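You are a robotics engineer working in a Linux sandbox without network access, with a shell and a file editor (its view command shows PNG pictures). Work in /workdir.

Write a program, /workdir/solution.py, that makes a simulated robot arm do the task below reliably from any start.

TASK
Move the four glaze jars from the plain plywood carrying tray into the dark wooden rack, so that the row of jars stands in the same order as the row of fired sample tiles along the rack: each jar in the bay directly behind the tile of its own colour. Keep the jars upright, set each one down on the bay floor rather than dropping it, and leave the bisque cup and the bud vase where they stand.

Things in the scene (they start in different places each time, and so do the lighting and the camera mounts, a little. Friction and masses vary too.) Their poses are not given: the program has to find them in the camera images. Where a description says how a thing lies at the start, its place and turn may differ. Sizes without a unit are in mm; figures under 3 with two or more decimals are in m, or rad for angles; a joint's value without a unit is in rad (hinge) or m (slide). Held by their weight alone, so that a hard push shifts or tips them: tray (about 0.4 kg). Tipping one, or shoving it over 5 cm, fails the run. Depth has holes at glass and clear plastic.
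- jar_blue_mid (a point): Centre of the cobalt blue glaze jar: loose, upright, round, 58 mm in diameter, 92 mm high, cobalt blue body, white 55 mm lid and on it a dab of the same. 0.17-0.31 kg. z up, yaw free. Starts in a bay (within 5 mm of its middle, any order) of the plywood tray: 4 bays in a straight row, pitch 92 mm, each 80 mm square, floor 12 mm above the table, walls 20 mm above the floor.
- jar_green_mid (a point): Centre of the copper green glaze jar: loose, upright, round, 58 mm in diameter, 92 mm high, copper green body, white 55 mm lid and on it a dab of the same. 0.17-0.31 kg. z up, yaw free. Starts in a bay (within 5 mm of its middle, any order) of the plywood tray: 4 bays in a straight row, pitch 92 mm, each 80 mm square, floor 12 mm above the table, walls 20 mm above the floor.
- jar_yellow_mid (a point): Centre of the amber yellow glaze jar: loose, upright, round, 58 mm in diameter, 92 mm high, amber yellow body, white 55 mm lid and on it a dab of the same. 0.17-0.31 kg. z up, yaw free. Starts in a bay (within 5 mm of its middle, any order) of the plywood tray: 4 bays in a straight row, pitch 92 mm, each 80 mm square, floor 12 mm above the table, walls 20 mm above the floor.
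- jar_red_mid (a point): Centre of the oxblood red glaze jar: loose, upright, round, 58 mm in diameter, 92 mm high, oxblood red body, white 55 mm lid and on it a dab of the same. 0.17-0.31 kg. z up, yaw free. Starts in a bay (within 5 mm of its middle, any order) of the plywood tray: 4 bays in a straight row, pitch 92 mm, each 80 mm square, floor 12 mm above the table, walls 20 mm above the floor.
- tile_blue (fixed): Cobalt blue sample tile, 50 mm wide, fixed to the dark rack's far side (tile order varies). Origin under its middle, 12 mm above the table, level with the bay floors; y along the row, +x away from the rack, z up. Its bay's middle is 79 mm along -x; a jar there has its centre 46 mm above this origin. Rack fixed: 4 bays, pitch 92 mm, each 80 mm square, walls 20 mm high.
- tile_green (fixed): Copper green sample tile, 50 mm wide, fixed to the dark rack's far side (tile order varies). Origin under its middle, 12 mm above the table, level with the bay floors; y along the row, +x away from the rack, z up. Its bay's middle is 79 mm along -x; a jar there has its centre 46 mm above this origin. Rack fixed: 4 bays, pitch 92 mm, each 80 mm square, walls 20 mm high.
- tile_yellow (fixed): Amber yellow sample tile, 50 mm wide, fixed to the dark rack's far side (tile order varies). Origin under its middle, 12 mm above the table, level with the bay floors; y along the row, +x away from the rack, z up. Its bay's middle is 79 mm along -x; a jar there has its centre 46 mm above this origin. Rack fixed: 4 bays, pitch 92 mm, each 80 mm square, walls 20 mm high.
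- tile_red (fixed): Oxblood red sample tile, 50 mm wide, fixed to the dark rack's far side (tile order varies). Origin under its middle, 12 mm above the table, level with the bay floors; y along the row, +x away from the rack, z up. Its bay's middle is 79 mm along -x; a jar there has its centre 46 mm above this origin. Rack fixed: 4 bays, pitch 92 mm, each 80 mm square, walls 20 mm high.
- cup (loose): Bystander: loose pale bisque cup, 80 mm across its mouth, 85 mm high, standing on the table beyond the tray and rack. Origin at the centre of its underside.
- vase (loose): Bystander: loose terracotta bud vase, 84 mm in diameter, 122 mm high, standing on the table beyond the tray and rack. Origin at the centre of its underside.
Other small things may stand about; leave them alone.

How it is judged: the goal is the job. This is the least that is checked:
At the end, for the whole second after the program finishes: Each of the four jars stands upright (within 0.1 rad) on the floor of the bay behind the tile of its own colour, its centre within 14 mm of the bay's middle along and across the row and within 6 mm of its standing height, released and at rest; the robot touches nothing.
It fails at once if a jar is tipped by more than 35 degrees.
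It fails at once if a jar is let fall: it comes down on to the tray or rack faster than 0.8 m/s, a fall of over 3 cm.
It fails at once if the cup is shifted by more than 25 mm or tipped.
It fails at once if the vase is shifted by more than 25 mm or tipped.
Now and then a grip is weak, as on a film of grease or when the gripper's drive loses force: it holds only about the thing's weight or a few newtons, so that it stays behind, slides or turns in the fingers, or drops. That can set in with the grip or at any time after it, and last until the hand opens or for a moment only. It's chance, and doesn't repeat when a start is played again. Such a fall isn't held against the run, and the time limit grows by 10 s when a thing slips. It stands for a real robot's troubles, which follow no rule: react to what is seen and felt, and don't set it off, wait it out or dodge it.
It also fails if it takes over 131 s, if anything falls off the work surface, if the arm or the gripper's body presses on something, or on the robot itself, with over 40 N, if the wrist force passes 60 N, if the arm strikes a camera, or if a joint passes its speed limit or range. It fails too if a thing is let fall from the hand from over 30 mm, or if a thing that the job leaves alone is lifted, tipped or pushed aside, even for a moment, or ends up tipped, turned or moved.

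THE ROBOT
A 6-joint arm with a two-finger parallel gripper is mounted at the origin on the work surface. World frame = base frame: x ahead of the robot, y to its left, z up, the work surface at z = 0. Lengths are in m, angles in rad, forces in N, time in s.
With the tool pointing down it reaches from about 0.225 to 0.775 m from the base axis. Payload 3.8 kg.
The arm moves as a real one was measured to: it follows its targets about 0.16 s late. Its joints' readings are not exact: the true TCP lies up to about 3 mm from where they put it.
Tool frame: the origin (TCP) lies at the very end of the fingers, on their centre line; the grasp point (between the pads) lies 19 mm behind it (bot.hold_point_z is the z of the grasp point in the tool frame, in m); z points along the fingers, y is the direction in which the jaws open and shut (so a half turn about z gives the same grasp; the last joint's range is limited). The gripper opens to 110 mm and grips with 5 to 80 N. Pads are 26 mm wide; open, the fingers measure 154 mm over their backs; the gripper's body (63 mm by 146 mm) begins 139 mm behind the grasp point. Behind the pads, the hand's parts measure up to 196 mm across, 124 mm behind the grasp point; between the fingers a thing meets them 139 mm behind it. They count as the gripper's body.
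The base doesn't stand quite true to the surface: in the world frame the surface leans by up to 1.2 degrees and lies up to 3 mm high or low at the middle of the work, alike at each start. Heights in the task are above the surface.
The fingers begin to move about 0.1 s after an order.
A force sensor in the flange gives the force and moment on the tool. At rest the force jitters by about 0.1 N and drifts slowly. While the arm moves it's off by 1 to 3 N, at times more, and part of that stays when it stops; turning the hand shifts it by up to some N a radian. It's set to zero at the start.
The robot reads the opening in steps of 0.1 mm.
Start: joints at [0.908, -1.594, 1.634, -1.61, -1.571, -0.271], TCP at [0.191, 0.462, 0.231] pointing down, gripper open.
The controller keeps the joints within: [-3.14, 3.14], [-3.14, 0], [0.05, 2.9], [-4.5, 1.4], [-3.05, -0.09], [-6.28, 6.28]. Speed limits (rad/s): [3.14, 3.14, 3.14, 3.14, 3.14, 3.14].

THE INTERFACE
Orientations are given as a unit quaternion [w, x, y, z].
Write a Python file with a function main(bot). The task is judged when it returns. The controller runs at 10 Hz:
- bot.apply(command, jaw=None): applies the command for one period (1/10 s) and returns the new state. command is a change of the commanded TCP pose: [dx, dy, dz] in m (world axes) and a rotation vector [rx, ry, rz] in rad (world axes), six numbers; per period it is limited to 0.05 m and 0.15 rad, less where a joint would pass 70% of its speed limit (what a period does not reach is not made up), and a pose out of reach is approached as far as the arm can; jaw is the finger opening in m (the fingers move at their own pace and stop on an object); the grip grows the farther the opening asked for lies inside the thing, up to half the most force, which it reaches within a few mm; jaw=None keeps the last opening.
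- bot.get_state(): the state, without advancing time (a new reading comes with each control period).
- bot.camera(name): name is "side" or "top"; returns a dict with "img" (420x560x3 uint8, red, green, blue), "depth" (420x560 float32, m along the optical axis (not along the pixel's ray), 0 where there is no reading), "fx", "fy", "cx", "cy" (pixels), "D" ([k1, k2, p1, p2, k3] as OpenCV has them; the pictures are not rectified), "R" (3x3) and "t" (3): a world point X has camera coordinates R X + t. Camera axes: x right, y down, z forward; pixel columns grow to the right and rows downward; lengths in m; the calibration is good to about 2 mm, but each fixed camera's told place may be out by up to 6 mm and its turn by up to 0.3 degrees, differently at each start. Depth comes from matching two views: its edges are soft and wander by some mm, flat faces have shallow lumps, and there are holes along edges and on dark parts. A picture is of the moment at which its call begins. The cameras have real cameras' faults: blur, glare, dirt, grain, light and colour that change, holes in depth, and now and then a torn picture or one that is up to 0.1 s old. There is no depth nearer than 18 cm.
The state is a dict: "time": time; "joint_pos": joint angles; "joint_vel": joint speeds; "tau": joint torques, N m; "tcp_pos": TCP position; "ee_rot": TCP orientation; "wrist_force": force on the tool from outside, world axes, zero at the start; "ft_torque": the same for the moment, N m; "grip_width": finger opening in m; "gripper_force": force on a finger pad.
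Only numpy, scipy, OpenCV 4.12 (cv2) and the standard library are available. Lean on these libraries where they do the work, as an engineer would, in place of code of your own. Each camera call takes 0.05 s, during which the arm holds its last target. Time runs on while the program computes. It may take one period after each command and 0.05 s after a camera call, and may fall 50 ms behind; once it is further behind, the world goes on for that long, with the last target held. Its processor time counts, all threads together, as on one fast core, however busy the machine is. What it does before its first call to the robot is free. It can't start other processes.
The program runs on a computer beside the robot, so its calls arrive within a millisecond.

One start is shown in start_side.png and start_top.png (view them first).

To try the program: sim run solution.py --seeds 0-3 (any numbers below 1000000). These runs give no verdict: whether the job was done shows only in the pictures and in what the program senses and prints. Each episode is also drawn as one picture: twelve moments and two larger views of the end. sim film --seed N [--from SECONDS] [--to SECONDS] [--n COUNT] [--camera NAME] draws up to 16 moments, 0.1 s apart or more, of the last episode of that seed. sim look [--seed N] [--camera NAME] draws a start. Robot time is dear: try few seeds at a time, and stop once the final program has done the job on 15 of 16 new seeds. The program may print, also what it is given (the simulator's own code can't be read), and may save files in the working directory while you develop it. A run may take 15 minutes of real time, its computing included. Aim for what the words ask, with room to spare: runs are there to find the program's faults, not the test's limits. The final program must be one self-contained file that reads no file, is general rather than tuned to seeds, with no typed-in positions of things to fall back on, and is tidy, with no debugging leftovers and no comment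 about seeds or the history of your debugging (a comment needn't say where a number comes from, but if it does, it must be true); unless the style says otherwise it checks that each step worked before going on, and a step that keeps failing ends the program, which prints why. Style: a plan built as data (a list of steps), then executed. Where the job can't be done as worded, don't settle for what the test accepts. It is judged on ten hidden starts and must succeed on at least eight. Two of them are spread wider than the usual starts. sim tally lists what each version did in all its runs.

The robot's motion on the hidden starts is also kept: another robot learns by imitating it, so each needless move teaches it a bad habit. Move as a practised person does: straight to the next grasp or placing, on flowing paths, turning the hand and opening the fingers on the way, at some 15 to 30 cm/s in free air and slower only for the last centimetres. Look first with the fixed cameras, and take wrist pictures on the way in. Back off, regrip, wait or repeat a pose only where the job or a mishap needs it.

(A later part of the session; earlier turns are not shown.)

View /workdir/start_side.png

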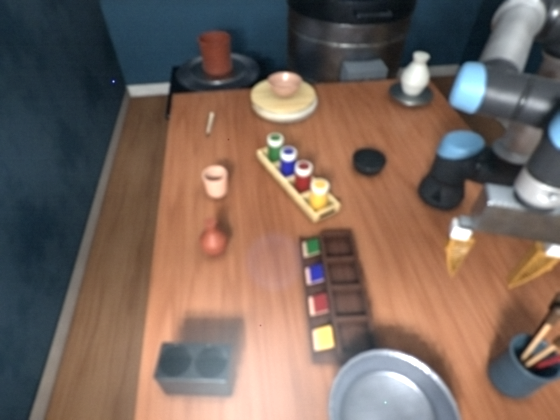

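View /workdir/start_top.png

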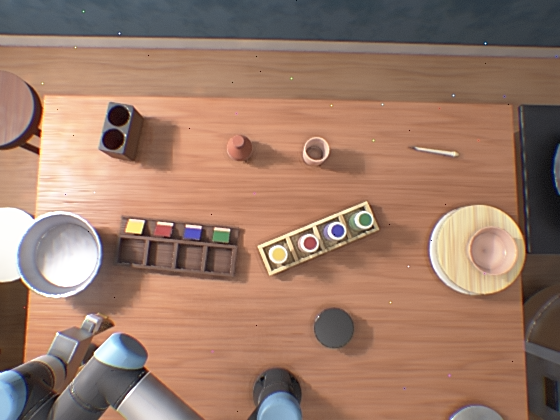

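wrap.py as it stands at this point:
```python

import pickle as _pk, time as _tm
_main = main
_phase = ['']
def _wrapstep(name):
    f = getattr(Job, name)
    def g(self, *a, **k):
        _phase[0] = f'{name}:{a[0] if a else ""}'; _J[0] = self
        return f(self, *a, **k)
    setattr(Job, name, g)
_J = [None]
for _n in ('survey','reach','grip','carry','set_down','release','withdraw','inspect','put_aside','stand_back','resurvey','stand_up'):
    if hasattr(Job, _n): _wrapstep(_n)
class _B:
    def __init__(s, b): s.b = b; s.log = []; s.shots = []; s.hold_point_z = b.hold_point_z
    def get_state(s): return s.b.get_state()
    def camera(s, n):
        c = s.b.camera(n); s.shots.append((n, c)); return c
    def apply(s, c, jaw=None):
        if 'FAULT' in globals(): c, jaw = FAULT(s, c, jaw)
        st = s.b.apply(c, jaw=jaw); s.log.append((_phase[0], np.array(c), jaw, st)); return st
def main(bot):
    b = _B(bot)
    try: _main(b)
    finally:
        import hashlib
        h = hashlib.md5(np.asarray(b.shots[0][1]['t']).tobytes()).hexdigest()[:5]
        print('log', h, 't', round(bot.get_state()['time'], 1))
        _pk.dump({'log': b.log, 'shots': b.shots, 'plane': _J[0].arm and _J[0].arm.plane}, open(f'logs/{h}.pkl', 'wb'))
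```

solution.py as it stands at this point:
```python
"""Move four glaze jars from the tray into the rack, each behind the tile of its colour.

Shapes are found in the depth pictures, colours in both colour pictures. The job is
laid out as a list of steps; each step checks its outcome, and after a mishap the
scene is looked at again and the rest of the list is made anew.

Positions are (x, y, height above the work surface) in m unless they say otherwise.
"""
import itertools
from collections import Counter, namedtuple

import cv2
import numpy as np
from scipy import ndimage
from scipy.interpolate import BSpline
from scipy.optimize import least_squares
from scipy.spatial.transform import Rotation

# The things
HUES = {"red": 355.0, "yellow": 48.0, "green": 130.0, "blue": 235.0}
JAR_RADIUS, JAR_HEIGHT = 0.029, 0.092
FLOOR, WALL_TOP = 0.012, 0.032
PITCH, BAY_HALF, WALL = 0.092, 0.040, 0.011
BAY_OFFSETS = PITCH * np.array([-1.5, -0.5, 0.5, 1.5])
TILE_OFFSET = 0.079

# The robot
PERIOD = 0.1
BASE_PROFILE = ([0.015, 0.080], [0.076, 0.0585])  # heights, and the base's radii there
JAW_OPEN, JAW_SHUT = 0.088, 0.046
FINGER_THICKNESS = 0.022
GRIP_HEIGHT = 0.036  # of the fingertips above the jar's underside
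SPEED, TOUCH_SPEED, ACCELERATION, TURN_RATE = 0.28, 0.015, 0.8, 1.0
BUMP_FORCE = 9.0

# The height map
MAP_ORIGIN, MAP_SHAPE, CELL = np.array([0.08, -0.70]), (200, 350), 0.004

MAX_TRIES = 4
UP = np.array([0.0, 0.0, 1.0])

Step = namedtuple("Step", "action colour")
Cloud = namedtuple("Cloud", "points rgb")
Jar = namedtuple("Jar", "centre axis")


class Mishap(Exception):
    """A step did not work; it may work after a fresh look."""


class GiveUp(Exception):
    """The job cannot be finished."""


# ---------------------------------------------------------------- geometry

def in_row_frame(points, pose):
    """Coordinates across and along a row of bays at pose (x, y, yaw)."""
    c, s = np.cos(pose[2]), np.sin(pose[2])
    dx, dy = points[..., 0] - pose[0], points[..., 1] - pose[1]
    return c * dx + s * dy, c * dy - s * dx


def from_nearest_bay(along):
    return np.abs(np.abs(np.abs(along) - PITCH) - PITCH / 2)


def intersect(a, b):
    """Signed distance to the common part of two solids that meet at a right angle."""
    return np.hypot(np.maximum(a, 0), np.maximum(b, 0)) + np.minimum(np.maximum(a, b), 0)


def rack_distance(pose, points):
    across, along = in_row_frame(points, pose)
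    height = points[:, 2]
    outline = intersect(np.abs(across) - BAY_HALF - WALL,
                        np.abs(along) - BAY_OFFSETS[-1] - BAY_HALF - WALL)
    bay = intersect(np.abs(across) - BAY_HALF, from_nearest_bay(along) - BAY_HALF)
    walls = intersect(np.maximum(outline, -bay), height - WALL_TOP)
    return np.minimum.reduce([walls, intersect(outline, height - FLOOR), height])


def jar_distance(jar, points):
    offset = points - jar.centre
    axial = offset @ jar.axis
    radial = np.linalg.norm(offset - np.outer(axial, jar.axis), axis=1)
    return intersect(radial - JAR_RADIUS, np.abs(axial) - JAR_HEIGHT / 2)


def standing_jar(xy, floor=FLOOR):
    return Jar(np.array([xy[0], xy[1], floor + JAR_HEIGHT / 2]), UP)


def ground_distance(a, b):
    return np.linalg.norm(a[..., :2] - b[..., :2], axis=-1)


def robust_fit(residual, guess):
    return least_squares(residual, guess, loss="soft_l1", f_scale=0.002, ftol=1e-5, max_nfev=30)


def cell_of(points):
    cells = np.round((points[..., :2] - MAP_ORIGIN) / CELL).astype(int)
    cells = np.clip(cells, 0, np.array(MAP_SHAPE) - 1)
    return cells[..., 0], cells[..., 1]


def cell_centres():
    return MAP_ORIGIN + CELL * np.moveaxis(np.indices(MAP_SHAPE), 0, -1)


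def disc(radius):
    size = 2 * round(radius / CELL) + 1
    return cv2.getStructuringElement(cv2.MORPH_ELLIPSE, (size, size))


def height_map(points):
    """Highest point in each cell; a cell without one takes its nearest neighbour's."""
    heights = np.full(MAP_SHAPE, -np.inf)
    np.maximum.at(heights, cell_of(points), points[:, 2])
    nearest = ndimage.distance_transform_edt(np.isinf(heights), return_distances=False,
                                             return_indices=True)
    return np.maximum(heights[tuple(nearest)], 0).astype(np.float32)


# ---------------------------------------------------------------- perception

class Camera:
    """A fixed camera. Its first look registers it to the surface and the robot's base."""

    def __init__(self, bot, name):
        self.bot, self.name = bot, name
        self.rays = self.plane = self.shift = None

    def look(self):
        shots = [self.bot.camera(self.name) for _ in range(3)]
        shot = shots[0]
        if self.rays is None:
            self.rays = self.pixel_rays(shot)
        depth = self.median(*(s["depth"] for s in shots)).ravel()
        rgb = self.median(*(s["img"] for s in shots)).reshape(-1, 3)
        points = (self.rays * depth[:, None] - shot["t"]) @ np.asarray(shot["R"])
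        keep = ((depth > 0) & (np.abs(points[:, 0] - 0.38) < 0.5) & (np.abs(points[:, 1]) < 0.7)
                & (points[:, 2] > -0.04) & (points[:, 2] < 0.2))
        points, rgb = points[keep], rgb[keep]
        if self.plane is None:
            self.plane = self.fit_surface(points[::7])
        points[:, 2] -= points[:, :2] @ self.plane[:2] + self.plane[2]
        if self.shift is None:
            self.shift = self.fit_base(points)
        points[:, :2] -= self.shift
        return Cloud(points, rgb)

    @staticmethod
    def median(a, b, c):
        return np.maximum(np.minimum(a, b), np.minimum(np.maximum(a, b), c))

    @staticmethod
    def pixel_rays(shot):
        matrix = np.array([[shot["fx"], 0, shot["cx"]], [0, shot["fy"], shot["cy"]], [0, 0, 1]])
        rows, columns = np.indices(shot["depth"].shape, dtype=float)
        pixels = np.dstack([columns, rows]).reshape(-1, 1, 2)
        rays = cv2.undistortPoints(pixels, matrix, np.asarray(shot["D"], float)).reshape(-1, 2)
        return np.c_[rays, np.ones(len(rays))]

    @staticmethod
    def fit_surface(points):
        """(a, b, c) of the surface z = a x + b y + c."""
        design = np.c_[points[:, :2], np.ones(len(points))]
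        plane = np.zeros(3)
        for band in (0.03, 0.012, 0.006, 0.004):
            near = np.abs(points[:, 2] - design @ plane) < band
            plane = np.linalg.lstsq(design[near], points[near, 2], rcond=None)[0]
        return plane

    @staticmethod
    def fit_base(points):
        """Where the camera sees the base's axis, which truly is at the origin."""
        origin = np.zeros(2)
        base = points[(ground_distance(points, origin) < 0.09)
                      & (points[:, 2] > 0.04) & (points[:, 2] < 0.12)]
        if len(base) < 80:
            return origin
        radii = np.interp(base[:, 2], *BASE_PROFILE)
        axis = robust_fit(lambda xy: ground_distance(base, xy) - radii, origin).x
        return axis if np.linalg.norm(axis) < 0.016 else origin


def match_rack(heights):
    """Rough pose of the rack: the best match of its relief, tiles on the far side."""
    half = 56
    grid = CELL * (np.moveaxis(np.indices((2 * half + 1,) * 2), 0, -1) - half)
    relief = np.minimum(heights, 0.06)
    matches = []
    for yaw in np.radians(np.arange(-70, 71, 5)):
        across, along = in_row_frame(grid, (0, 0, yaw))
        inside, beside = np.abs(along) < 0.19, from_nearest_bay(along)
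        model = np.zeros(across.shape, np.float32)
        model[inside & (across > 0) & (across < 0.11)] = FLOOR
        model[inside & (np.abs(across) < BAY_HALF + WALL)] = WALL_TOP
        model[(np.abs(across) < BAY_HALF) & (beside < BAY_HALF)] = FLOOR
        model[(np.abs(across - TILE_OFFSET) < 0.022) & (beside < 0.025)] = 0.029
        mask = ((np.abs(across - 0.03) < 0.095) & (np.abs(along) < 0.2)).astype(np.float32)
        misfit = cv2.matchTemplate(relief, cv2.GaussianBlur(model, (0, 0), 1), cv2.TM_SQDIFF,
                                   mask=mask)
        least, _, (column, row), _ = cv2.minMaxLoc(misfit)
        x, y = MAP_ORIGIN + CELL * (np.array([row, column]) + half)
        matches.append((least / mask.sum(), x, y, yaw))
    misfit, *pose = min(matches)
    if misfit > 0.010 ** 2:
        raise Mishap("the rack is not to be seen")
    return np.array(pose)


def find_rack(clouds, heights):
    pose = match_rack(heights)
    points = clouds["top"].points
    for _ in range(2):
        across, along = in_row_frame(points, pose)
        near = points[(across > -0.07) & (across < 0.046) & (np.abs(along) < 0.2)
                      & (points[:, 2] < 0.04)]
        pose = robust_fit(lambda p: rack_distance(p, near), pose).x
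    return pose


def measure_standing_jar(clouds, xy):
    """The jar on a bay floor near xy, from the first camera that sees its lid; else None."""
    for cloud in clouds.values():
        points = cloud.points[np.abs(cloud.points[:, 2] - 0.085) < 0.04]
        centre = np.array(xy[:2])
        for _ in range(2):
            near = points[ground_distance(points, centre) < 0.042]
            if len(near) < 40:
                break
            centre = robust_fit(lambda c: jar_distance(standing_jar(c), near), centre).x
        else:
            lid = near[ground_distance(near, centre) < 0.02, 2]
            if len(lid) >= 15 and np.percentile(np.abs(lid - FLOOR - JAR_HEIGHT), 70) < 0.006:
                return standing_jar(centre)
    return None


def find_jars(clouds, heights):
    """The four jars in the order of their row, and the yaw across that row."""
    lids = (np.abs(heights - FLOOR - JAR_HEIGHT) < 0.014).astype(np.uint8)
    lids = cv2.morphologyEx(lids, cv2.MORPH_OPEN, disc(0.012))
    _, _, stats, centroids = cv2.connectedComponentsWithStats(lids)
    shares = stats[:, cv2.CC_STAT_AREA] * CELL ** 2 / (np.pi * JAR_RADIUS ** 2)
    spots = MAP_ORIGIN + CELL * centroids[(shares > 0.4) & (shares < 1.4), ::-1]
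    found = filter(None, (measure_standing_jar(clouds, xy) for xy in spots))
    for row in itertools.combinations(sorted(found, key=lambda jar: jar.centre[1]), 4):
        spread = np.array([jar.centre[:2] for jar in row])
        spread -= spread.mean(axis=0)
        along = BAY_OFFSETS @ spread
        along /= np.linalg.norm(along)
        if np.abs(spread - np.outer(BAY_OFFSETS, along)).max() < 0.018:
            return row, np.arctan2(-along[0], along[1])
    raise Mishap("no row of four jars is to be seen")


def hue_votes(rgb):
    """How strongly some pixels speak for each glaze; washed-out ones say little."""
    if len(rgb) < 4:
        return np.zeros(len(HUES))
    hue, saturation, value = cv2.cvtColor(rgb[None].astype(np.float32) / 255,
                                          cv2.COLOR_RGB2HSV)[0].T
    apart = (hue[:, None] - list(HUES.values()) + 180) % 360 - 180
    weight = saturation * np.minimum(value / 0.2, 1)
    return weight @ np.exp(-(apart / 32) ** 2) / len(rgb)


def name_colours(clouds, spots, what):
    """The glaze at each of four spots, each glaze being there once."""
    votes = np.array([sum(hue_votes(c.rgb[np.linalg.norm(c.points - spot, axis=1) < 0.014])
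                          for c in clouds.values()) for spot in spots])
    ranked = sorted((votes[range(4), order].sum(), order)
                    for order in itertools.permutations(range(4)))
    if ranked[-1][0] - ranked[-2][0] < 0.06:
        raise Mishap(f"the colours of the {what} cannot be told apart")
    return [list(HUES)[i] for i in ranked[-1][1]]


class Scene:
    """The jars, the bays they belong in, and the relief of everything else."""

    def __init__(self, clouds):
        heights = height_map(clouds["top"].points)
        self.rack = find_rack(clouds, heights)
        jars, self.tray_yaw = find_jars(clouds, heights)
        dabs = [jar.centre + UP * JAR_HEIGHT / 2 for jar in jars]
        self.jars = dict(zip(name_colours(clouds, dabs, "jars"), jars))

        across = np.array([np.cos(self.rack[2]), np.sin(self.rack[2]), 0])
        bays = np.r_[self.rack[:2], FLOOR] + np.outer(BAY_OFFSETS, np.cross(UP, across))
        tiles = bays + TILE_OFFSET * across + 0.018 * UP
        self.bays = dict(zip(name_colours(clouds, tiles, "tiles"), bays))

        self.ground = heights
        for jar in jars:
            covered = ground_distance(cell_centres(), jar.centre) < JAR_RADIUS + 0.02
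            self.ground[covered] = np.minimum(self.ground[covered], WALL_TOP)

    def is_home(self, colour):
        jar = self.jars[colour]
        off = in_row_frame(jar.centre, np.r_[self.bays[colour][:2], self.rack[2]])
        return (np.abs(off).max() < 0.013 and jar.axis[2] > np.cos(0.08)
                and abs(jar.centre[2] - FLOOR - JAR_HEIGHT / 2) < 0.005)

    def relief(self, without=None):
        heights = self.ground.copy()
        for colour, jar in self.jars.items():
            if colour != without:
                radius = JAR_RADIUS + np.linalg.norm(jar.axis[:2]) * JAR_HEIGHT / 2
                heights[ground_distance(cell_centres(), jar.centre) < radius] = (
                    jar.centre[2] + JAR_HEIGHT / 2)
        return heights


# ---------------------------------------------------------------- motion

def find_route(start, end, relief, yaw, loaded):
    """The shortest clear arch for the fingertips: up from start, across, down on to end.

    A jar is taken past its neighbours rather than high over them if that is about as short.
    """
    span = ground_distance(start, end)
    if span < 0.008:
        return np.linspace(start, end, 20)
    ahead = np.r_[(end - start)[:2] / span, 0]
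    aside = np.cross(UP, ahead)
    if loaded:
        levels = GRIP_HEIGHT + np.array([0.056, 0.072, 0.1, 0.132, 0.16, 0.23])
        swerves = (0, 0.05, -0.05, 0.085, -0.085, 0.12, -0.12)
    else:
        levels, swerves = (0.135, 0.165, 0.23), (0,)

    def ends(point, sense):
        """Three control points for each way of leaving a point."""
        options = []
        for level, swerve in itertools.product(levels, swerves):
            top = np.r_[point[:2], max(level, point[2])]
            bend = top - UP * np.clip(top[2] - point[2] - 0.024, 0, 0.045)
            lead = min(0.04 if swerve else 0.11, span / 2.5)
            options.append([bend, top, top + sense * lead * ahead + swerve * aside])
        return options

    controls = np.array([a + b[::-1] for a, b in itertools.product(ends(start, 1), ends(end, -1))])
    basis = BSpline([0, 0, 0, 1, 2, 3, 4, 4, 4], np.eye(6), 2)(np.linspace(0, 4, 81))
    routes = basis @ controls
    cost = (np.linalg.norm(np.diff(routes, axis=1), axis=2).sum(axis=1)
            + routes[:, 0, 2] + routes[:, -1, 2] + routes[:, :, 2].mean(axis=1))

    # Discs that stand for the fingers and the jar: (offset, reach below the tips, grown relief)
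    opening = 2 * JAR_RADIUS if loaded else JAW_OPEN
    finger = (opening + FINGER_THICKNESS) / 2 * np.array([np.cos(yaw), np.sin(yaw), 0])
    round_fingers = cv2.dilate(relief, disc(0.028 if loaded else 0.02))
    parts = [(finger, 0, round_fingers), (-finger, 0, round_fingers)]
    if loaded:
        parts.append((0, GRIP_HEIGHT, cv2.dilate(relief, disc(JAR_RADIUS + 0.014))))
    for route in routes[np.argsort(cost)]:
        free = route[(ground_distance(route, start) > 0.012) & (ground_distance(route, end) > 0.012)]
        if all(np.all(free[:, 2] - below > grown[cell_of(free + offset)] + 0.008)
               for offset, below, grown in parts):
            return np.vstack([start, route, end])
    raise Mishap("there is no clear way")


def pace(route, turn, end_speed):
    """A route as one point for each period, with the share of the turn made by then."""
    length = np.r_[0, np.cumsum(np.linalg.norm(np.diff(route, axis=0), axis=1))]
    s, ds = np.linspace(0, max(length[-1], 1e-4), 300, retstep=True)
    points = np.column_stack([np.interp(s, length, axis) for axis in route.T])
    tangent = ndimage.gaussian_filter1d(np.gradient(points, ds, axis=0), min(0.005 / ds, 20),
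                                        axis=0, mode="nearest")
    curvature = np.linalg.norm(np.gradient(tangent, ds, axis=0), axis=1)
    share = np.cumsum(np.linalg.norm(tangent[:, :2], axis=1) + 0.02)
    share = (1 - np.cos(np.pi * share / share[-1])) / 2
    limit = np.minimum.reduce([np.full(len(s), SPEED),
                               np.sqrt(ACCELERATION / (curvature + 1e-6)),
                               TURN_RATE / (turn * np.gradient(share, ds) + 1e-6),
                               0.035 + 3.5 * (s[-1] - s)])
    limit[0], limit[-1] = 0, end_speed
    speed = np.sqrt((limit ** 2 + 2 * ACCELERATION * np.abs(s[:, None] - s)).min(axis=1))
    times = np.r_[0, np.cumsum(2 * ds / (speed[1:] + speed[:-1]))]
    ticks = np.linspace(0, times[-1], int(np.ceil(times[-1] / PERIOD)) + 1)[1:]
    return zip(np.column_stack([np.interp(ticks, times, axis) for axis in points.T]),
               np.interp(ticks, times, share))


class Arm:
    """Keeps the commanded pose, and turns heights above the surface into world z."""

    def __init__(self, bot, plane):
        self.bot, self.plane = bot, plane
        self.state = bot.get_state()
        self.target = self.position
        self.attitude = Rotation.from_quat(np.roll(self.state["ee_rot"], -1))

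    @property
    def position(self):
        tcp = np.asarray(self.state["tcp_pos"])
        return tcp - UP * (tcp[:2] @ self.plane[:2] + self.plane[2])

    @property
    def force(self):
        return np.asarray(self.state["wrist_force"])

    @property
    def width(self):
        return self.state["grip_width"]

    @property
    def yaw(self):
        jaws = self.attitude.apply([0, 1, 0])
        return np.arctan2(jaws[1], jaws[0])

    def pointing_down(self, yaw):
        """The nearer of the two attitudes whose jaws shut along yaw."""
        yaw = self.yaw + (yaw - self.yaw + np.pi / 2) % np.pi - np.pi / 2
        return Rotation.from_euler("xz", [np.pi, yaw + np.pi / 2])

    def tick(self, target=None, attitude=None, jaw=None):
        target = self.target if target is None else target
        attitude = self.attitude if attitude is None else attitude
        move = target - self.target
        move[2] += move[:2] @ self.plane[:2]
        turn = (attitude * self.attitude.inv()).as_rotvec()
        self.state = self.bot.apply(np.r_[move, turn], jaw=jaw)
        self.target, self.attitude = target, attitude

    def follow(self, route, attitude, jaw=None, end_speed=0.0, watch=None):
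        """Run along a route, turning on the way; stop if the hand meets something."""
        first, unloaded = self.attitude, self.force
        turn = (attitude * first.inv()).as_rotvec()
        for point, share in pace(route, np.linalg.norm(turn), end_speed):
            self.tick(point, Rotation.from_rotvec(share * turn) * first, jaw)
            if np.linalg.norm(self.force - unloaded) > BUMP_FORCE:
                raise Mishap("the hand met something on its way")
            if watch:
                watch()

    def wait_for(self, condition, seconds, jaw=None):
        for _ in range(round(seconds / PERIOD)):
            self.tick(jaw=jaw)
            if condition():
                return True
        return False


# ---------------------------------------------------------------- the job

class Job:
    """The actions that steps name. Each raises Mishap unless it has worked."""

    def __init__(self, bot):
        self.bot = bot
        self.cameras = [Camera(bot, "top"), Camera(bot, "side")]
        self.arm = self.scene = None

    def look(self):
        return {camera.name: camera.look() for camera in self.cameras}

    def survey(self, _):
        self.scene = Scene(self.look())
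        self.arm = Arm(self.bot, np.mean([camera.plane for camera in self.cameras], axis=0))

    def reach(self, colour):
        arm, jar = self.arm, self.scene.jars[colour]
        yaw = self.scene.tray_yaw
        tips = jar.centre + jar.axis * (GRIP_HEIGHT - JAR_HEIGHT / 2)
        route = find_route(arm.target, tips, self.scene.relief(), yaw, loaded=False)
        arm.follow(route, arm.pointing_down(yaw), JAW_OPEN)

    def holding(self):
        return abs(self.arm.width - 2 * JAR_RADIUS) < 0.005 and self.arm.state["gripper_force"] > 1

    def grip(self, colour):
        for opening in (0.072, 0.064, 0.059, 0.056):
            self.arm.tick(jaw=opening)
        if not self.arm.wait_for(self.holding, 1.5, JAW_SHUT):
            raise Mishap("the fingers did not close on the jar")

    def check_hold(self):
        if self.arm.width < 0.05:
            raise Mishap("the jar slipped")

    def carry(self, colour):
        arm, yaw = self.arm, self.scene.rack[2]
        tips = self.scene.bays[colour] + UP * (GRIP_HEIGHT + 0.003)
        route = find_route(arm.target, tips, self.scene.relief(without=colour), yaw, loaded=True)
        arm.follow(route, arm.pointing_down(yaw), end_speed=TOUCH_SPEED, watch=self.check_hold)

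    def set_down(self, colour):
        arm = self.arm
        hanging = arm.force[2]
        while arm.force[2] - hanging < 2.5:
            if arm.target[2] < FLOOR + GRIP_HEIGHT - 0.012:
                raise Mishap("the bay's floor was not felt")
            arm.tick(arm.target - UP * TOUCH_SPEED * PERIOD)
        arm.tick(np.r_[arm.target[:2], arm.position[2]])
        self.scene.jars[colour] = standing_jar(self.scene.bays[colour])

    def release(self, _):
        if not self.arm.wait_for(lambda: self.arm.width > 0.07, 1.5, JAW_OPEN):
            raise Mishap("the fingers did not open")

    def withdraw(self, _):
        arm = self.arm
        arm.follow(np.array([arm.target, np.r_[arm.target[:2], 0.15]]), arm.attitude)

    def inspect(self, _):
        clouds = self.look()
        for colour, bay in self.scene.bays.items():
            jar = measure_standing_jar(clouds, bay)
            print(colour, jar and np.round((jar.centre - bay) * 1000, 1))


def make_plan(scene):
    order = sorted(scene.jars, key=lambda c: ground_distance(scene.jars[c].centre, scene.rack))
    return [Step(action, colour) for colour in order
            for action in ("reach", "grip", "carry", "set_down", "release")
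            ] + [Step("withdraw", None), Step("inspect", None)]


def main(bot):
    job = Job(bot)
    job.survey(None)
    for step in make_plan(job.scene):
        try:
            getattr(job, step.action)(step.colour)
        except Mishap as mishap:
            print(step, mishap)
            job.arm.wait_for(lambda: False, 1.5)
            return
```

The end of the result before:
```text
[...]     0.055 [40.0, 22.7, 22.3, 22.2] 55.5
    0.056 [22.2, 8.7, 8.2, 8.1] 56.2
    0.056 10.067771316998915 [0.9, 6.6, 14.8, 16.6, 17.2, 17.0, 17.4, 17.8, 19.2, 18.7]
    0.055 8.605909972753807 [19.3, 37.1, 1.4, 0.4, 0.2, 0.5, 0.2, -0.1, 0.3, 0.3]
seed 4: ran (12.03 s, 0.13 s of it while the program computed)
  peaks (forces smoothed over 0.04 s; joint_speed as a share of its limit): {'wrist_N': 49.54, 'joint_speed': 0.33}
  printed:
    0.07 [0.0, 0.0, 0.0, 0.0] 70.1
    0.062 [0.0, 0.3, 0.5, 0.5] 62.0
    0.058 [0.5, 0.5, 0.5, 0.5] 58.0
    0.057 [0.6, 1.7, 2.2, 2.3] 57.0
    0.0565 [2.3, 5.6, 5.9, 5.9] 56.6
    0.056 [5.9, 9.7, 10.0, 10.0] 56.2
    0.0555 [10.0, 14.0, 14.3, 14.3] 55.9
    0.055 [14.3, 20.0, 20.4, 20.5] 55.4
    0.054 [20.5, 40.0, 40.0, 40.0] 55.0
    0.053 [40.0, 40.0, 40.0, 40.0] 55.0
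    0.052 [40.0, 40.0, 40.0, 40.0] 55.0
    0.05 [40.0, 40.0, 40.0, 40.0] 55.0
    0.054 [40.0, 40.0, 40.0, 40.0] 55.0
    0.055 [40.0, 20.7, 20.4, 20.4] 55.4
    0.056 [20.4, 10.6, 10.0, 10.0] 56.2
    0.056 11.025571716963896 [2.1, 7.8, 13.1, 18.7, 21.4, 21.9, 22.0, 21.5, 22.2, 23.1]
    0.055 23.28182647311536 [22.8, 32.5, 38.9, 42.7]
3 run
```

```bash
cd /workdir; cat solution.py > dev.py; cat >> dev.py <<'E'
def main(bot):
    job=Job(bot);job.survey(None);c=make_plan(job.scene)[0].colour;job.reach(c);a=job.arm
    a.tick(a.target-UP*.008)
    for k in range(16):
        for j in (.064,.064,.06,.057,.0555,.0555,.0555,.0555): a.tick(jaw=j)
        print(round((a.position[2]-FLOOR)*1e3),round(a.state['gripper_force'],1),round(a.width*1e3,1))
        a.tick(jaw=.064);a.tick(jaw=.064);a.tick(a.target+UP*.004)
E
sim run dev.py --seeds 5 | grep -v drawn
for b in "0.085) < 0.04" "0.095) < 0.025" "0.1) < 0.02" "0.104) < 0.016"; do mkdir -p t; sed "s/0.085) < 0.04/$b/" solution.py > t/solution.py; cp ev.py t/; echo $b; python3 t/ev.py | tail -4; done
```

```text
seed 5: ran (22.52 s, 0.12 s of it while the program computed)
  peaks (forces smoothed over 0.04 s; joint_speed as a share of its limit): {'wrist_N': 2.53, 'joint_speed': 0.3}
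  printed:
    28 19.1 56.0
    32 18.1 56.0
    36 16.7 55.9
    40 15.3 55.9
    44 13.8 55.9
    48 12.2 55.8
    52 10.3 55.8
    56 8.3 55.6
    60 5.9 55.6
    64 3.2 55.5
    68 0.3 55.5
    72 0.2 55.5
    76 0.2 55.5
    80 0.1 55.5
    84 0.1 55.5
    88 0.1 55.5
1 run
0.085) < 0.04
-1 6 [ 0.9 -2.7  1.9 -2.6] [1.1 1.9 2.8 2.6]
-0.25 10 [ 1.6 -2.3  1.4 -1.5] [1.9 1.5 2.4 1.9]
0 13 [ 1.2  0.5 -0.2 -0.3] [1.4 1.3 1.8 1.6]
0.25 11 [ 0.9  1.6 -0.7 -1.3] [1.6 2.2 1.2 3.4]
0.095) < 0.025
-1 6 [ 0.9 -2.7  1.8 -2.8] [1.2 2.  2.9 2.7]
-0.25 10 [ 1.5 -2.2  1.2 -2. ] [2.2 1.6 2.5 1.7]
0 13 [ 0.8  0.4 -0.2 -0.9] [2.1 1.8 1.7 1.5]
0.25 11 [ 0.9  1.7 -1.  -1.6] [1.7 2.1 1.1 3.4]
0.1) < 0.02
-1 6 [ 0.9 -2.9  1.6 -3.2] [1.6 2.1 2.8 2.7]
-0.25 10 [ 1.6 -2.4  1.2 -2.5] [2.8 1.7 2.6 1.6]
0 13 [ 0.8  0.7 -0.3 -1.3] [2.6 2.2 1.8 1.5]
0.25 11 [ 0.7  1.8 -1.2 -1.9] [2.1 2.1 1.2 3.5]
0.104) < 0.016
-1 6 [ 0.5 -3.   1.9 -3.9] [2.8 2.3 3.  2.9]
-0.25 10 [ 2.1 -3.1  1.2 -2.9] [3.3 1.8 2.9 1.8]
0 13 [ 1.   0.7 -0.4 -1.4] [3.3 3.  1.7 1.5]
0.25 11 [ 1.4  1.6 -1.5 -1.8] [3.  2.2 1.1 3.5]
```

```bash
cd /workdir; python3 - <<'E'
s=open('solution.py').read()
def rep(a,b):
    global s
    assert s.count(a)==1,a
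    s=s.replace(a,b)
def between(a,b,new):
    global s
    i=s.index(a); j=s.index(b,i) if b else len(s)
    s=s[:i]+new+s[j:]
rep('JAR_RADIUS, JAR_HEIGHT = 0.029, 0.092','JAR_RADIUS, JAR_HEIGHT = 0.029, 0.092\nJAR_PROFILE = ([0.020, 0.026], [JAR_RADIUS, 0.0265])  # heights above its centre, and radii')
between('JAW_OPEN, JAW_SHUT =','FINGER_THICKNESS','''JAW_OPEN, JAW_CATCH = 0.088, 0.044
JAW_HOLD = 0.0555  # some 16 N: ample for a jar, yet it slides before the wrist is overloaded
''')
rep('BUMP_FORCE = 9.0','TOUCH_FORCE, BUMP_FORCE = 2.5, 10.0\nSLIP_SHARE = 0.8  # of the pad force, which falls as the jar\'s body slides off the pads')
rep('np.array([0.08, -0.70]), (200, 350)','np.array([0.0, -0.72]), (240, 360)')
between('class GiveUp','# -----','')
rep('radial - JAR_RADIUS, np.abs','radial - np.interp(axial, *JAR_PROFILE), np.abs')
rep('def ground_distance','''def underside(jar):
    return jar.centre - jar.axis * JAR_HEIGHT / 2


def tilt(jar):
    return np.arccos(np.clip(jar.axis[2], -1, 1))


def rotation_between(a, b):
    return Rotation.align_vectors([b], [a])[0]


def ground_distance''')
between('def height_map','# -----','''def height_map(clouds):
    """Highest point in each cell. The side camera fills gaps in the view from the top."""
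    heights = np.full(MAP_SHAPE, -np.inf)
    gap = np.full(MAP_SHAPE, np.inf)
    for points, _ in clouds.values():
        points = points[(points[:, 2] < 0.2) & (gap[cell_of(points)] > 2)]
        np.maximum.at(heights, cell_of(points), points[:, 2])
        gap, nearest = ndimage.distance_transform_edt(np.isinf(heights), return_indices=True)
    return np.maximum(heights[tuple(nearest)], 0).astype(np.float32)


''')
rep('(points[:, 2] > -0.04) & (points[:, 2] < 0.2))','(points[:, 2] > -0.04) & (points[:, 2] < 0.33))')
between('def measure_standing_jar','def find_jars','''def measure_standing_jar(clouds, xy, floor=FLOOR):
    """The upright jar near xy, from the first camera that sees its lid; else None."""
    for points, _ in clouds.values():
        points = points[np.abs(points[:, 2] - floor - 0.073) < 0.04]
        centre = np.array(xy[:2])
        for _ in range(2):
            near = points[ground_distance(points, centre) < 0.04]
            if len(near) < 40:
                break
            centre = robust_fit(lambda c: jar_distance(standing_jar(c, floor), near), centre).x
        else:
            lid = near[ground_distance(near, centre) < 0.02, 2]
            if len(lid) >= 15 and np.percentile(np.abs(lid - floor - JAR_HEIGHT), 70) < 0.006:
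                return standing_jar(centre, floor)
    return None


''')
between('def hue_votes','    ranked =','''def hue_votes(rgb):
    """How strongly each pixel speaks for each glaze; a washed-out one says little."""
    if len(rgb) == 0:
        return np.zeros((1, len(HUES)))
    hue, saturation, value = cv2.cvtColor(rgb[None].astype(np.float32) / 255,
                                          cv2.COLOR_RGB2HSV)[0].T
    apart = (hue[:, None] - list(HUES.values()) + 180) % 360 - 180
    weight = saturation * np.minimum(value / 0.2, 1)
    return weight[:, None] * np.exp(-(apart / 32) ** 2)


def name_colours(clouds, spots, what):
    """The glaze at each of four spots, each glaze being there once."""
    votes = np.array([sum(hue_votes(rgb[np.linalg.norm(points - spot, axis=1) < 0.014]).mean(axis=0)
                          for points, rgb in clouds.values()) for spot in spots])
''')
rep('class Scene:','''def find_stray_jar(clouds, relief, colour):
    """A jar in any attitude: the lump of its colour that rises above the known relief."""
    points, rgb = (np.vstack(part) for part in zip(*clouds.values()))
    new = ((points[:, 2] > cv2.dilate(relief, disc(0.008))[cell_of(points)] + 0.012)
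           & (points[:, 2] < 0.15) & (np.linalg.norm(points[:, :2], axis=1) > 0.22))
    points, votes = points[new], hue_votes(rgb[new])[:, list(HUES).index(colour)]
    lumps = np.zeros(MAP_SHAPE, np.uint8)
    lumps[cell_of(points)] = 1
    lumps = cv2.morphologyEx(lumps, cv2.MORPH_CLOSE, disc(0.004))
    lumps = cv2.morphologyEx(lumps, cv2.MORPH_OPEN, disc(0.016))
    count, labels = cv2.connectedComponents(cv2.dilate(lumps, disc(0.008)))
    if count < 2:
        raise Mishap(f"the {colour} jar is not to be seen")
    labels = labels[cell_of(points)]
    lump = labels == 1 + np.argmax(np.bincount(labels, votes)[1:])
    points, votes = points[lump], votes[lump]

    def jar_at(pose):
        return Jar(pose[:3], Rotation.from_rotvec(np.r_[pose[3:], 0]).apply(UP))

    middle = points.mean(axis=0) - 0.02 * UP
    leans = [(0.05, 0.05)] + [(lean * np.cos(way), lean * np.sin(way))
                              for lean in (0.7, 1.5) for way in np.arange(4) * np.pi / 2 + lean]
    fit = min((robust_fit(lambda p: jar_distance(jar_at(p), points), np.r_[middle, lean])
               for lean in leans), key=lambda result: result.cost)
    if np.median(np.abs(fit.fun)) > 0.004:
        raise Mishap(f"the {colour} jar's shape cannot be made out")
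    jar = jar_at(fit.x)
    if abs(jar.axis[2]) < 0.5:  # lying: the lid is at the paler end
        flipped = np.cov(points @ jar.axis, votes)[0, 1] > 0
    else:
        flipped = jar.axis[2] < 0
    jar = Jar(jar.centre, -jar.axis if flipped else jar.axis)
    return Jar(jar.centre, UP) if tilt(jar) < 0.12 else jar


class Scene:''')
rep('height_map(clouds["top"].points)','height_map(clouds)')
between('        self.ground = heights\n','# -----','''        self.tray_spots = [underside(jar) for jar in jars]
        self.ground = heights
        for jar in jars:
            covered = ground_distance(cell_centres(), jar.centre) < JAR_RADIUS + 0.03
            self.ground[covered] = np.minimum(self.ground[covered], WALL_TOP)

    def remeasure(self, clouds, colour):
        """Whether a jar is seen standing where it is thought to; if so, note its place."""
        spot = underside(self.jars[colour])
        jar = measure_standing_jar(clouds, spot, spot[2])
        if jar is None or ground_distance(jar.centre, spot) > 0.018:
            return False
        self.jars[colour] = jar
        return True

    def is_home(self, colour):
        jar, bay = self.jars[colour], self.bays[colour]
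        return (ground_distance(jar.centre, bay) < 0.018 and tilt(jar) < 0.1
                and abs(underside(jar)[2] - FLOOR) < 0.008)

    def relief(self, without=None):
        heights, cells = self.ground.copy(), cell_centres()
        for colour, jar in self.jars.items():
            if colour != without:
                sine, cosine = np.sin(tilt(jar)), abs(jar.axis[2])
                covered = ground_distance(cells, jar.centre) < JAR_RADIUS + 0.025 * sine
                heights[covered] = jar.centre[2] + cosine * JAR_HEIGHT / 2 + sine * JAR_RADIUS
        return heights

    def resting_place(self, colour, near):
        """The nearest empty tray bay or clear bit of table, or the jar's own bay if close."""
        relief, cells = self.relief(without=colour), cell_centres()
        clear = ((cv2.dilate(relief, disc(0.048)) < 0.009) & (cv2.dilate(relief, disc(0.1)) < 0.06)
                 & (np.abs(np.linalg.norm(cells, axis=2) - 0.5) < 0.18))
        spots = np.vstack([self.bays[colour], np.c_[cells[clear], np.zeros(clear.sum())],
                           *(spot for spot in self.tray_spots if relief[cell_of(spot)] < 0.05)])
        detours = ground_distance(spots, near)
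        detours[0] -= 0.1
        return spots[np.argmin(detours)]


''')
between('def find_route','    ahead =','''def pointing_down(yaw, present):
    """The attitude nearest to the present one whose jaws shut along yaw."""
    options = [Rotation.from_euler("xz", [np.pi, yaw + side]) for side in (np.pi / 2, -np.pi / 2)]
    return min(options, key=lambda attitude: (attitude * present.inv()).magnitude())


def yaw_of(attitude):
    jaws = attitude.apply([0, 1, 0])
    return np.arctan2(jaws[1], jaws[0])


def choose_grasp(jar, relief, yaw, present):
    """Fingertip position and attitude with room for the open hand, jaws near yaw if possible."""
    grasps = []
    if tilt(jar) < np.pi / 4:
        for turn in np.radians([0, 20, -20, 40, -40, 60, -60, 80, -80]):
            grasps.append((underside(jar) + GRIP_HEIGHT * jar.axis,
                           rotation_between(UP, jar.axis) * pointing_down(yaw + turn, present)))
        grasps += [(tips + 0.012 * jar.axis, attitude) for tips, attitude in grasps]
    else:  # taken aslant, so that the hand slants the other way once the jar is upright
        hinge = np.cross(UP, jar.axis) / np.sin(tilt(jar))
        level = pointing_down(np.arctan2(hinge[1], hinge[0]), present)
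        for depth, slant in itertools.product((0.010, 0.002), np.radians([45, 38])):
            attitude = Rotation.from_rotvec(slant * hinge) * level
            grasps.append((jar.centre + 0.003 * jar.axis + attitude.apply(depth * UP), attitude))
    gap = JAW_OPEN / 2
    fingers = itertools.product((-0.013, 0, 0.013), (-gap - 0.012, -gap, gap, gap + 0.012), (0, 0.03))
    backs = itertools.product((-0.015, 0.015), (-gap - FINGER_THICKNESS, gap + FINGER_THICKNESS),
                              (0.04, 0.07, 0.1))
    body = itertools.product((-0.032, 0.032), np.linspace(-0.098, 0.098, 9), (0.15, 0.18))
    outline = np.array([*fingers, *backs, *body])
    for tips, attitude in grasps:
        hand = tips + attitude.apply(outline)
        if np.all(hand[:, 2] > relief[cell_of(hand)] + 0.003):
            return tips, attitude
    raise Mishap("there is no room for the hand at the jar")


def find_route(start, end, relief, yaw, hang=None):
    """The shortest clear arch for the fingertips: up from start, across, down on to end.

    hang is how far a held jar reaches below them. It is taken past the other jars, by
    preference on the robot's side, rather than high over them if that is about as short.
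    """
    loaded = hang is not None
    span = ground_distance(start, end)
    if span < 0.01:
        return np.array([start, np.r_[end[:2], (start[2] + end[2]) / 2], end])
''')
rep('levels = GRIP_HEIGHT +','levels = hang +')
rep('+ routes[:, :, 2].mean(axis=1))','+ routes[:, :, 2].mean(axis=1)\n            + routes[:, :, 0].max(axis=1))')
rep('parts.append((0, GRIP_HEIGHT, cv2.dilate(relief, disc(JAR_RADIUS + 0.014))))','parts.append((0, hang, cv2.dilate(relief, disc(JAR_RADIUS + 0.018))))')
between('        self.state = bot.get_state()','    @property','''        self.state = bot.get_state()
        self.adopt_pose()

    def adopt_pose(self):
        """Take the measured pose as the commanded one; the arm has to be at rest."""
        self.target = self.position
        self.attitude = Rotation.from_quat(np.roll(self.state["ee_rot"], -1))

''')
between('    def yaw(self)','    def tick','''    def pad_force(self):
        return self.state["gripper_force"]

    def is_still(self):
        return np.abs(self.state["joint_vel"]).max() < 0.02

''')
between('        first, unloaded','    def wait_for','''        first, usual = self.attitude, self.force
        turn = (attitude * first.inv()).as_rotvec()
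        for point, share in pace(route, np.linalg.norm(turn), end_speed):
            self.tick(point, Rotation.from_rotvec(share * turn) * first, jaw)
            if np.linalg.norm(self.force - usual) > BUMP_FORCE:
                self.halt()
                raise Mishap("the hand met something on its way")
            usual = 0.8 * usual + 0.2 * self.force
            if watch:
                watch()
        if np.linalg.norm(self.position - self.target) > 0.02:
            raise Mishap("the arm did not get there")

    def halt(self, jaw=None):
        """Take back the part of the commanded motion that the arm has not made yet."""
        back = self.position - self.target
        self.tick(self.target + back * min(1, 0.03 / (np.linalg.norm(back) + 1e-9)), jaw=jaw)

''')
between('        self.arm = self.scene = None',None,'''        self.arm = self.scene = None
        self.held = None  # the jar in the hand, in the tool frame
        self.firm = None  # the pad force with which it was gripped
        self.spot = None  # where it is about to be set down

    def look(self):
        return {camera.name: camera.look() for camera in self.cameras}

    def note_hold(self, jar):
        to_tool = self.arm.attitude.inv()
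        self.held = Jar(to_tool.apply(jar.centre - self.arm.target), to_tool.apply(jar.axis))

    def check_firm(self):
        if self.arm.pad_force < SLIP_SHARE * self.firm:
            raise Mishap("the jar is slipping")

    def check_held(self):
        if self.arm.pad_force < 0.4:
            raise Mishap("the jar has left the hand")

    def bring_to(self, spot, colour, yaw, watch):
        """Bring the held jar to just above a spot, still sinking slowly."""
        arm, self.spot = self.arm, spot
        turn = (yaw - yaw_of(arm.attitude) + np.pi / 2) % np.pi - np.pi / 2
        attitude = Rotation.from_rotvec(turn * UP) * arm.attitude
        foot = attitude.apply(underside(self.held))
        route = find_route(arm.target, spot - foot + 0.004 * UP, self.scene.relief(without=colour),
                           yaw - turn / 2, hang=-foot[2])
        arm.follow(route, attitude, end_speed=TOUCH_SPEED, watch=watch)

    def survey(self, _):
        self.scene = Scene(self.look())
        self.arm = Arm(self.bot, np.mean([camera.plane for camera in self.cameras], axis=0))

    def reach(self, colour):
        arm, scene = self.arm, self.scene
        jar = scene.jars[colour]
        tips, attitude = choose_grasp(jar, scene.relief(without=colour), scene.tray_yaw, arm.attitude)
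        lead_in = np.zeros(3)
        if tilt(jar) > 0:
            lead_in = 0.09 * (jar.axis if tilt(jar) < np.pi / 4 else UP)
        arm.follow(find_route(arm.target, tips + lead_in, scene.relief(), yaw_of(attitude)),
                   attitude, JAW_OPEN)
        if lead_in.any():
            arm.follow(np.array([arm.target, tips]), attitude)

    def grip(self, colour):
        arm = self.arm
        for opening in (0.070, 0.062, 0.058, JAW_HOLD):
            arm.tick(jaw=opening)
        if not arm.wait_for(lambda: arm.pad_force > 7 and arm.width < JAW_HOLD + 0.002, 0.6):
            raise Mishap("the fingers have no firm hold")
        self.firm = arm.pad_force
        self.note_hold(self.scene.jars[colour])

    def turn_upright(self, _):
        arm = self.arm
        upright = rotation_between(arm.attitude.apply(self.held.axis), UP) * arm.attitude
        for height, attitude in ((0.16, arm.attitude), (0.18, upright)):
            arm.follow(np.array([arm.target, np.r_[arm.target[:2], height]]), attitude,
                       watch=self.check_held)

    def carry(self, colour):
        self.bring_to(self.scene.bays[colour], colour, self.scene.rack[2], self.check_firm)

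    def set_down(self, colour):
        arm = self.arm
        self.scene.jars[colour] = standing_jar(self.spot, self.spot[2])
        hanging, lowest = arm.force[2], arm.target[2] - 0.014
        while arm.force[2] - hanging < TOUCH_FORCE:
            if arm.target[2] < lowest:
                raise Mishap("no floor was felt under the jar")
            arm.tick(arm.target - UP * TOUCH_SPEED * PERIOD)

    def release(self, _):
        arm = self.arm
        arm.halt(jaw=2 * JAR_RADIUS + 0.004)
        if not arm.wait_for(lambda: arm.width > 2 * JAR_RADIUS + 0.001, 1.5, JAW_OPEN):
            raise Mishap("the fingers did not open")

    def withdraw(self, _):
        arm = self.arm
        if arm.target[2] < 0.14:
            arm.follow(np.array([arm.target, np.r_[arm.target[:2], 0.15]]), arm.attitude)

    def inspect(self, _):
        clouds = self.look()
        for colour in HUES:
            if not (self.scene.remeasure(clouds, colour) and self.scene.is_home(colour)):
                raise Mishap(f"the {colour} jar is not seen standing in its bay")

    def secure(self, _):
        """Stop, tighten the fingers, and see where the jar now sits in them."""
        arm = self.arm
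        arm.tick(jaw=JAW_CATCH)
        arm.wait_for(arm.is_still, 0.3)
        self.check_held()
        clouds = self.look()
        points, tips = clouds["side"].points, arm.target
        lid = points[(ground_distance(points, tips) < 0.018)
                     & (np.abs(points[:, 2] - tips[2] - 0.04) < 0.045), 2]
        if len(lid) >= 10:
            floor = np.percentile(lid, 60) - JAR_HEIGHT
            self.note_hold(measure_standing_jar(clouds, tips, floor) or standing_jar(tips, floor))
        arm.tick(jaw=min(JAW_HOLD, arm.width + 0.0003))

    def put_aside(self, colour):
        spot = self.scene.resting_place(colour, self.arm.target)
        self.bring_to(spot, colour, yaw_of(self.arm.attitude), self.check_held)

    def confirm(self, colour):
        if not self.scene.remeasure(self.look(), colour):
            raise Mishap("the jar is not seen standing between the fingers")

    def stand_back(self, _):
        """Lift the hand and swing it out of the cameras' way."""
        arm = self.arm
        bearing = np.arctan2(arm.target[1], arm.target[0])
        bearing = np.clip(bearing + np.copysign(0.6, bearing), -1.15, 1.15)
        raised = np.r_[arm.target[:2], max(arm.target[2], 0.15)]
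        aside = np.array([0.4 * np.cos(bearing), 0.4 * np.sin(bearing), 0.24])
        arch = BSpline([0, 0, 0, 1, 1, 1], [raised, np.r_[raised[:2], aside[2]], aside], 2)
        arm.follow(np.vstack([arm.target, arch(np.linspace(0, 1, 40))]),
                   pointing_down(self.scene.tray_yaw, arm.attitude))

    def settle(self, _):
        if not self.arm.wait_for(self.arm.is_still, 1.5):
            raise Mishap("the arm does not come to rest")
        self.arm.adopt_pose()

    def find_again(self, _):
        clouds, scene = self.look(), self.scene
        for colour in [c for c in HUES if not scene.remeasure(clouds, c)]:
            scene.jars[colour] = find_stray_jar(clouds, scene.relief(without=colour), colour)


LOOK_AGAIN = ("stand_back", "find_again")
PUT_DOWN = ("secure", "put_aside", "set_down", "release", "confirm")
RECOVERY = {  # what follows when an action fails; one that is not listed is tried again
    "reach": ("settle", *LOOK_AGAIN),
    "grip": ("release", "confirm"),
    "turn_upright": ("settle", "release", *LOOK_AGAIN),
    "carry": PUT_DOWN,
    "put_aside": PUT_DOWN,
    "secure": ("release", *LOOK_AGAIN),
    "set_down": ("release", "confirm"),
    "confirm": LOOK_AGAIN,
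    "inspect": LOOK_AGAIN,
    "stand_back": ("settle", *LOOK_AGAIN),
    "find_again": LOOK_AGAIN,
}


def make_plan(scene):
    """The steps left to do: any stray jar first, then along the tray from the rack's end."""
    def priority(colour):
        centre = scene.jars[colour].centre
        in_tray = ground_distance(np.array(scene.tray_spots), centre).min() < 0.02
        return in_tray, ground_distance(centre, scene.rack)

    plan = []
    for colour in sorted(itertools.filterfalse(scene.is_home, HUES), key=priority):
        righting = ["turn_upright"] if tilt(scene.jars[colour]) > 0 else []
        plan += [Step(action, colour)
                 for action in ("reach", "grip", *righting, "carry", "set_down", "release")]
    return plan + [Step("withdraw", None), Step("inspect", None)]


def main(bot):
    job, failures = Job(bot), Counter()
    plan = [Step("survey", None)]
    while True:
        step, *plan = plan or make_plan(job.scene)
        try:
            getattr(job, step.action)(step.colour)
        except Mishap as mishap:
            name = " ".join(filter(None, step))
            failures[step] += 1
            if failures[step] == MAX_TRIES:
                print(f"Stopped: '{name}' failed {MAX_TRIES} times: {mishap}.")
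                return
            print(f"'{name}' failed: {mishap}.")
            plan = [Step(action, step.colour) for action in RECOVERY.get(step.action, [step.action])]
        else:
            if step.action == "inspect":
                print("Done: each jar is seen standing in the bay behind its tile.")
                return
''')
open('solution.py','w').write(s)
w=open('wrap.py').read().replace("'resurvey','stand_up'","'find_again','turn_upright','secure','confirm','settle'")
open('wrap.py','w').write(w)
E
python3 ev.py | tail -4
cat > summ.py <<'E'
import pickle,sys,numpy as np,itertools,os,glob
for f in sorted(glob.glob('logs/*'),key=os.path.getmtime)[-int(sys.argv[1]):]:
    d=pickle.load(open(f,'rb'));o=[];last=None;bump=0
    for ph,g in itertools.groupby(d['log'],key=lambda r:r[0]):
        g=[r[3] for r in g]
        if ph[:5] in('carry','reach') and last:
            u=last['wrist_force']
            for s in g: bump=max(bump,np.linalg.norm(s['wrist_force']-u));u=.8*u+.2*s['wrist_force']
        if ph.startswith('carry'): F=[s['gripper_force'] for s in g];o.append(f"{last['gripper_force']:.1f}[{min(F):.1f},{max(F):.1f}]@{g[-1]['time']:.1f}")
        if ph.startswith('set_d'): o.append(f'n{len(g)}')
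        last=g[-1]
    print(f[5:10],*o,'bump',round(bump,1))
E
cat solution.py wrap.py > dev.py; sim run dev.py --seeds 2-7 | grep -v drawn; python3 summ.py 6
```

```text
-1 6 [ 0.6 -1.7  2.1 -0.7] [0.8 1.9 2.9 2.6]
-0.25 10 [ 1.1 -1.3  1.5 -0. ] [1.7 1.5 2.4 1.8]
0 13 [ 0.7 -0.  -0.   0.8] [1.  1.2 1.6 1.6]
0.25 11 [ 0.8  0.6 -0.4 -0.3] [1.6 2.2 1.2 3.4]
seed 2: ran (4.28 s, 0.17 s of it while the program computed)
  peaks (forces smoothed over 0.04 s; joint_speed as a share of its limit): {'wrist_N': 0.85, 'joint_speed': 0.35}
  printed:
    'reach green' failed: there is no room for the hand at the jar.
    'reach green' failed: there is no room for the hand at the jar.
    'reach green' failed: there is no room for the hand at the jar.
    Stopped: 'reach green' failed 4 times: there is no room for the hand at the jar.
    log 7ac42 t 3.0
seed 3: ran (4.19 s, 0.19 s of it while the program computed)
  peaks (forces smoothed over 0.04 s; joint_speed as a share of its limit): {'wrist_N': 1.02, 'joint_speed': 0.33}
  printed:
    'reach blue' failed: there is no room for the hand at the jar.
    'reach blue' failed: there is no room for the hand at the jar.
    'reach blue' failed: there is no room for the hand at the jar.
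    Stopped: 'reach blue' failed 4 times: there is no room for the hand at the jar.
    log bc830 t 2.9
seed 4: ran (4.47 s, 0.27 s of it while the program computed)
  peaks (forces smoothed over 0.04 s; joint_speed as a share of its limit): {'wrist_N': 0.78, 'joint_speed': 0.33}
  printed:
    'reach blue' failed: there is no room for the hand at the jar.
    'reach blue' failed: there is no room for the hand at the jar.
    'reach blue' failed: there is no room for the hand at the jar.
    Stopped: 'reach blue' failed 4 times: there is no room for the hand at the jar.
    log 7944a t 3.2
seed 5: ran (4.29 s, 0.29 s of it while the program computed)
  peaks (forces smoothed over 0.04 s; joint_speed as a share of its limit): {'wrist_N': 1.0, 'joint_speed': 0.32}
  printed:
    'reach yellow' failed: there is no room for the hand at the jar.
    'reach yellow' failed: there is no room for the hand at the jar.
    'reach yellow' failed: there is no room for the hand at the jar.
    Stopped: 'reach yellow' failed 4 times: there is no room for the hand at the jar.
    log 21e8f t 3.0
seed 6: ran (4.31 s, 0.11 s of it while the program computed)
  peaks (forces smoothed over 0.04 s; joint_speed as a share of its limit): {'wrist_N': 0.77, 'joint_speed': 0.33}
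  printed:
    'reach yellow' failed: there is no room for the hand at the jar.
    'reach yellow' failed: there is no room for the hand at the jar.
    'reach yellow' failed: there is no room for the hand at the jar.
    Stopped: 'reach yellow' failed 4 times: there is no room for the hand at the jar.
    log befbe t 3.0
seed 7: ran (4.1 s, 0.1 s of it while the program computed)
  peaks (forces smoothed over 0.04 s; joint_speed as a share of its limit): {'wrist_N': 0.96, 'joint_speed': 0.34}
  printed:
    'reach green' failed: there is no room for the hand at the jar.
    'reach green' failed: there is no room for the hand at the jar.
    'reach green' failed: there is no room for the hand at the jar.
    Stopped: 'reach green' failed 4 times: there is no room for the hand at the jar.
    log 3a47f t 2.8
6 run
bc830 bump 0
21e8f bump 0
7944a bump 0
7ac42 bump 0
befbe bump 0
3a47f bump 0
```

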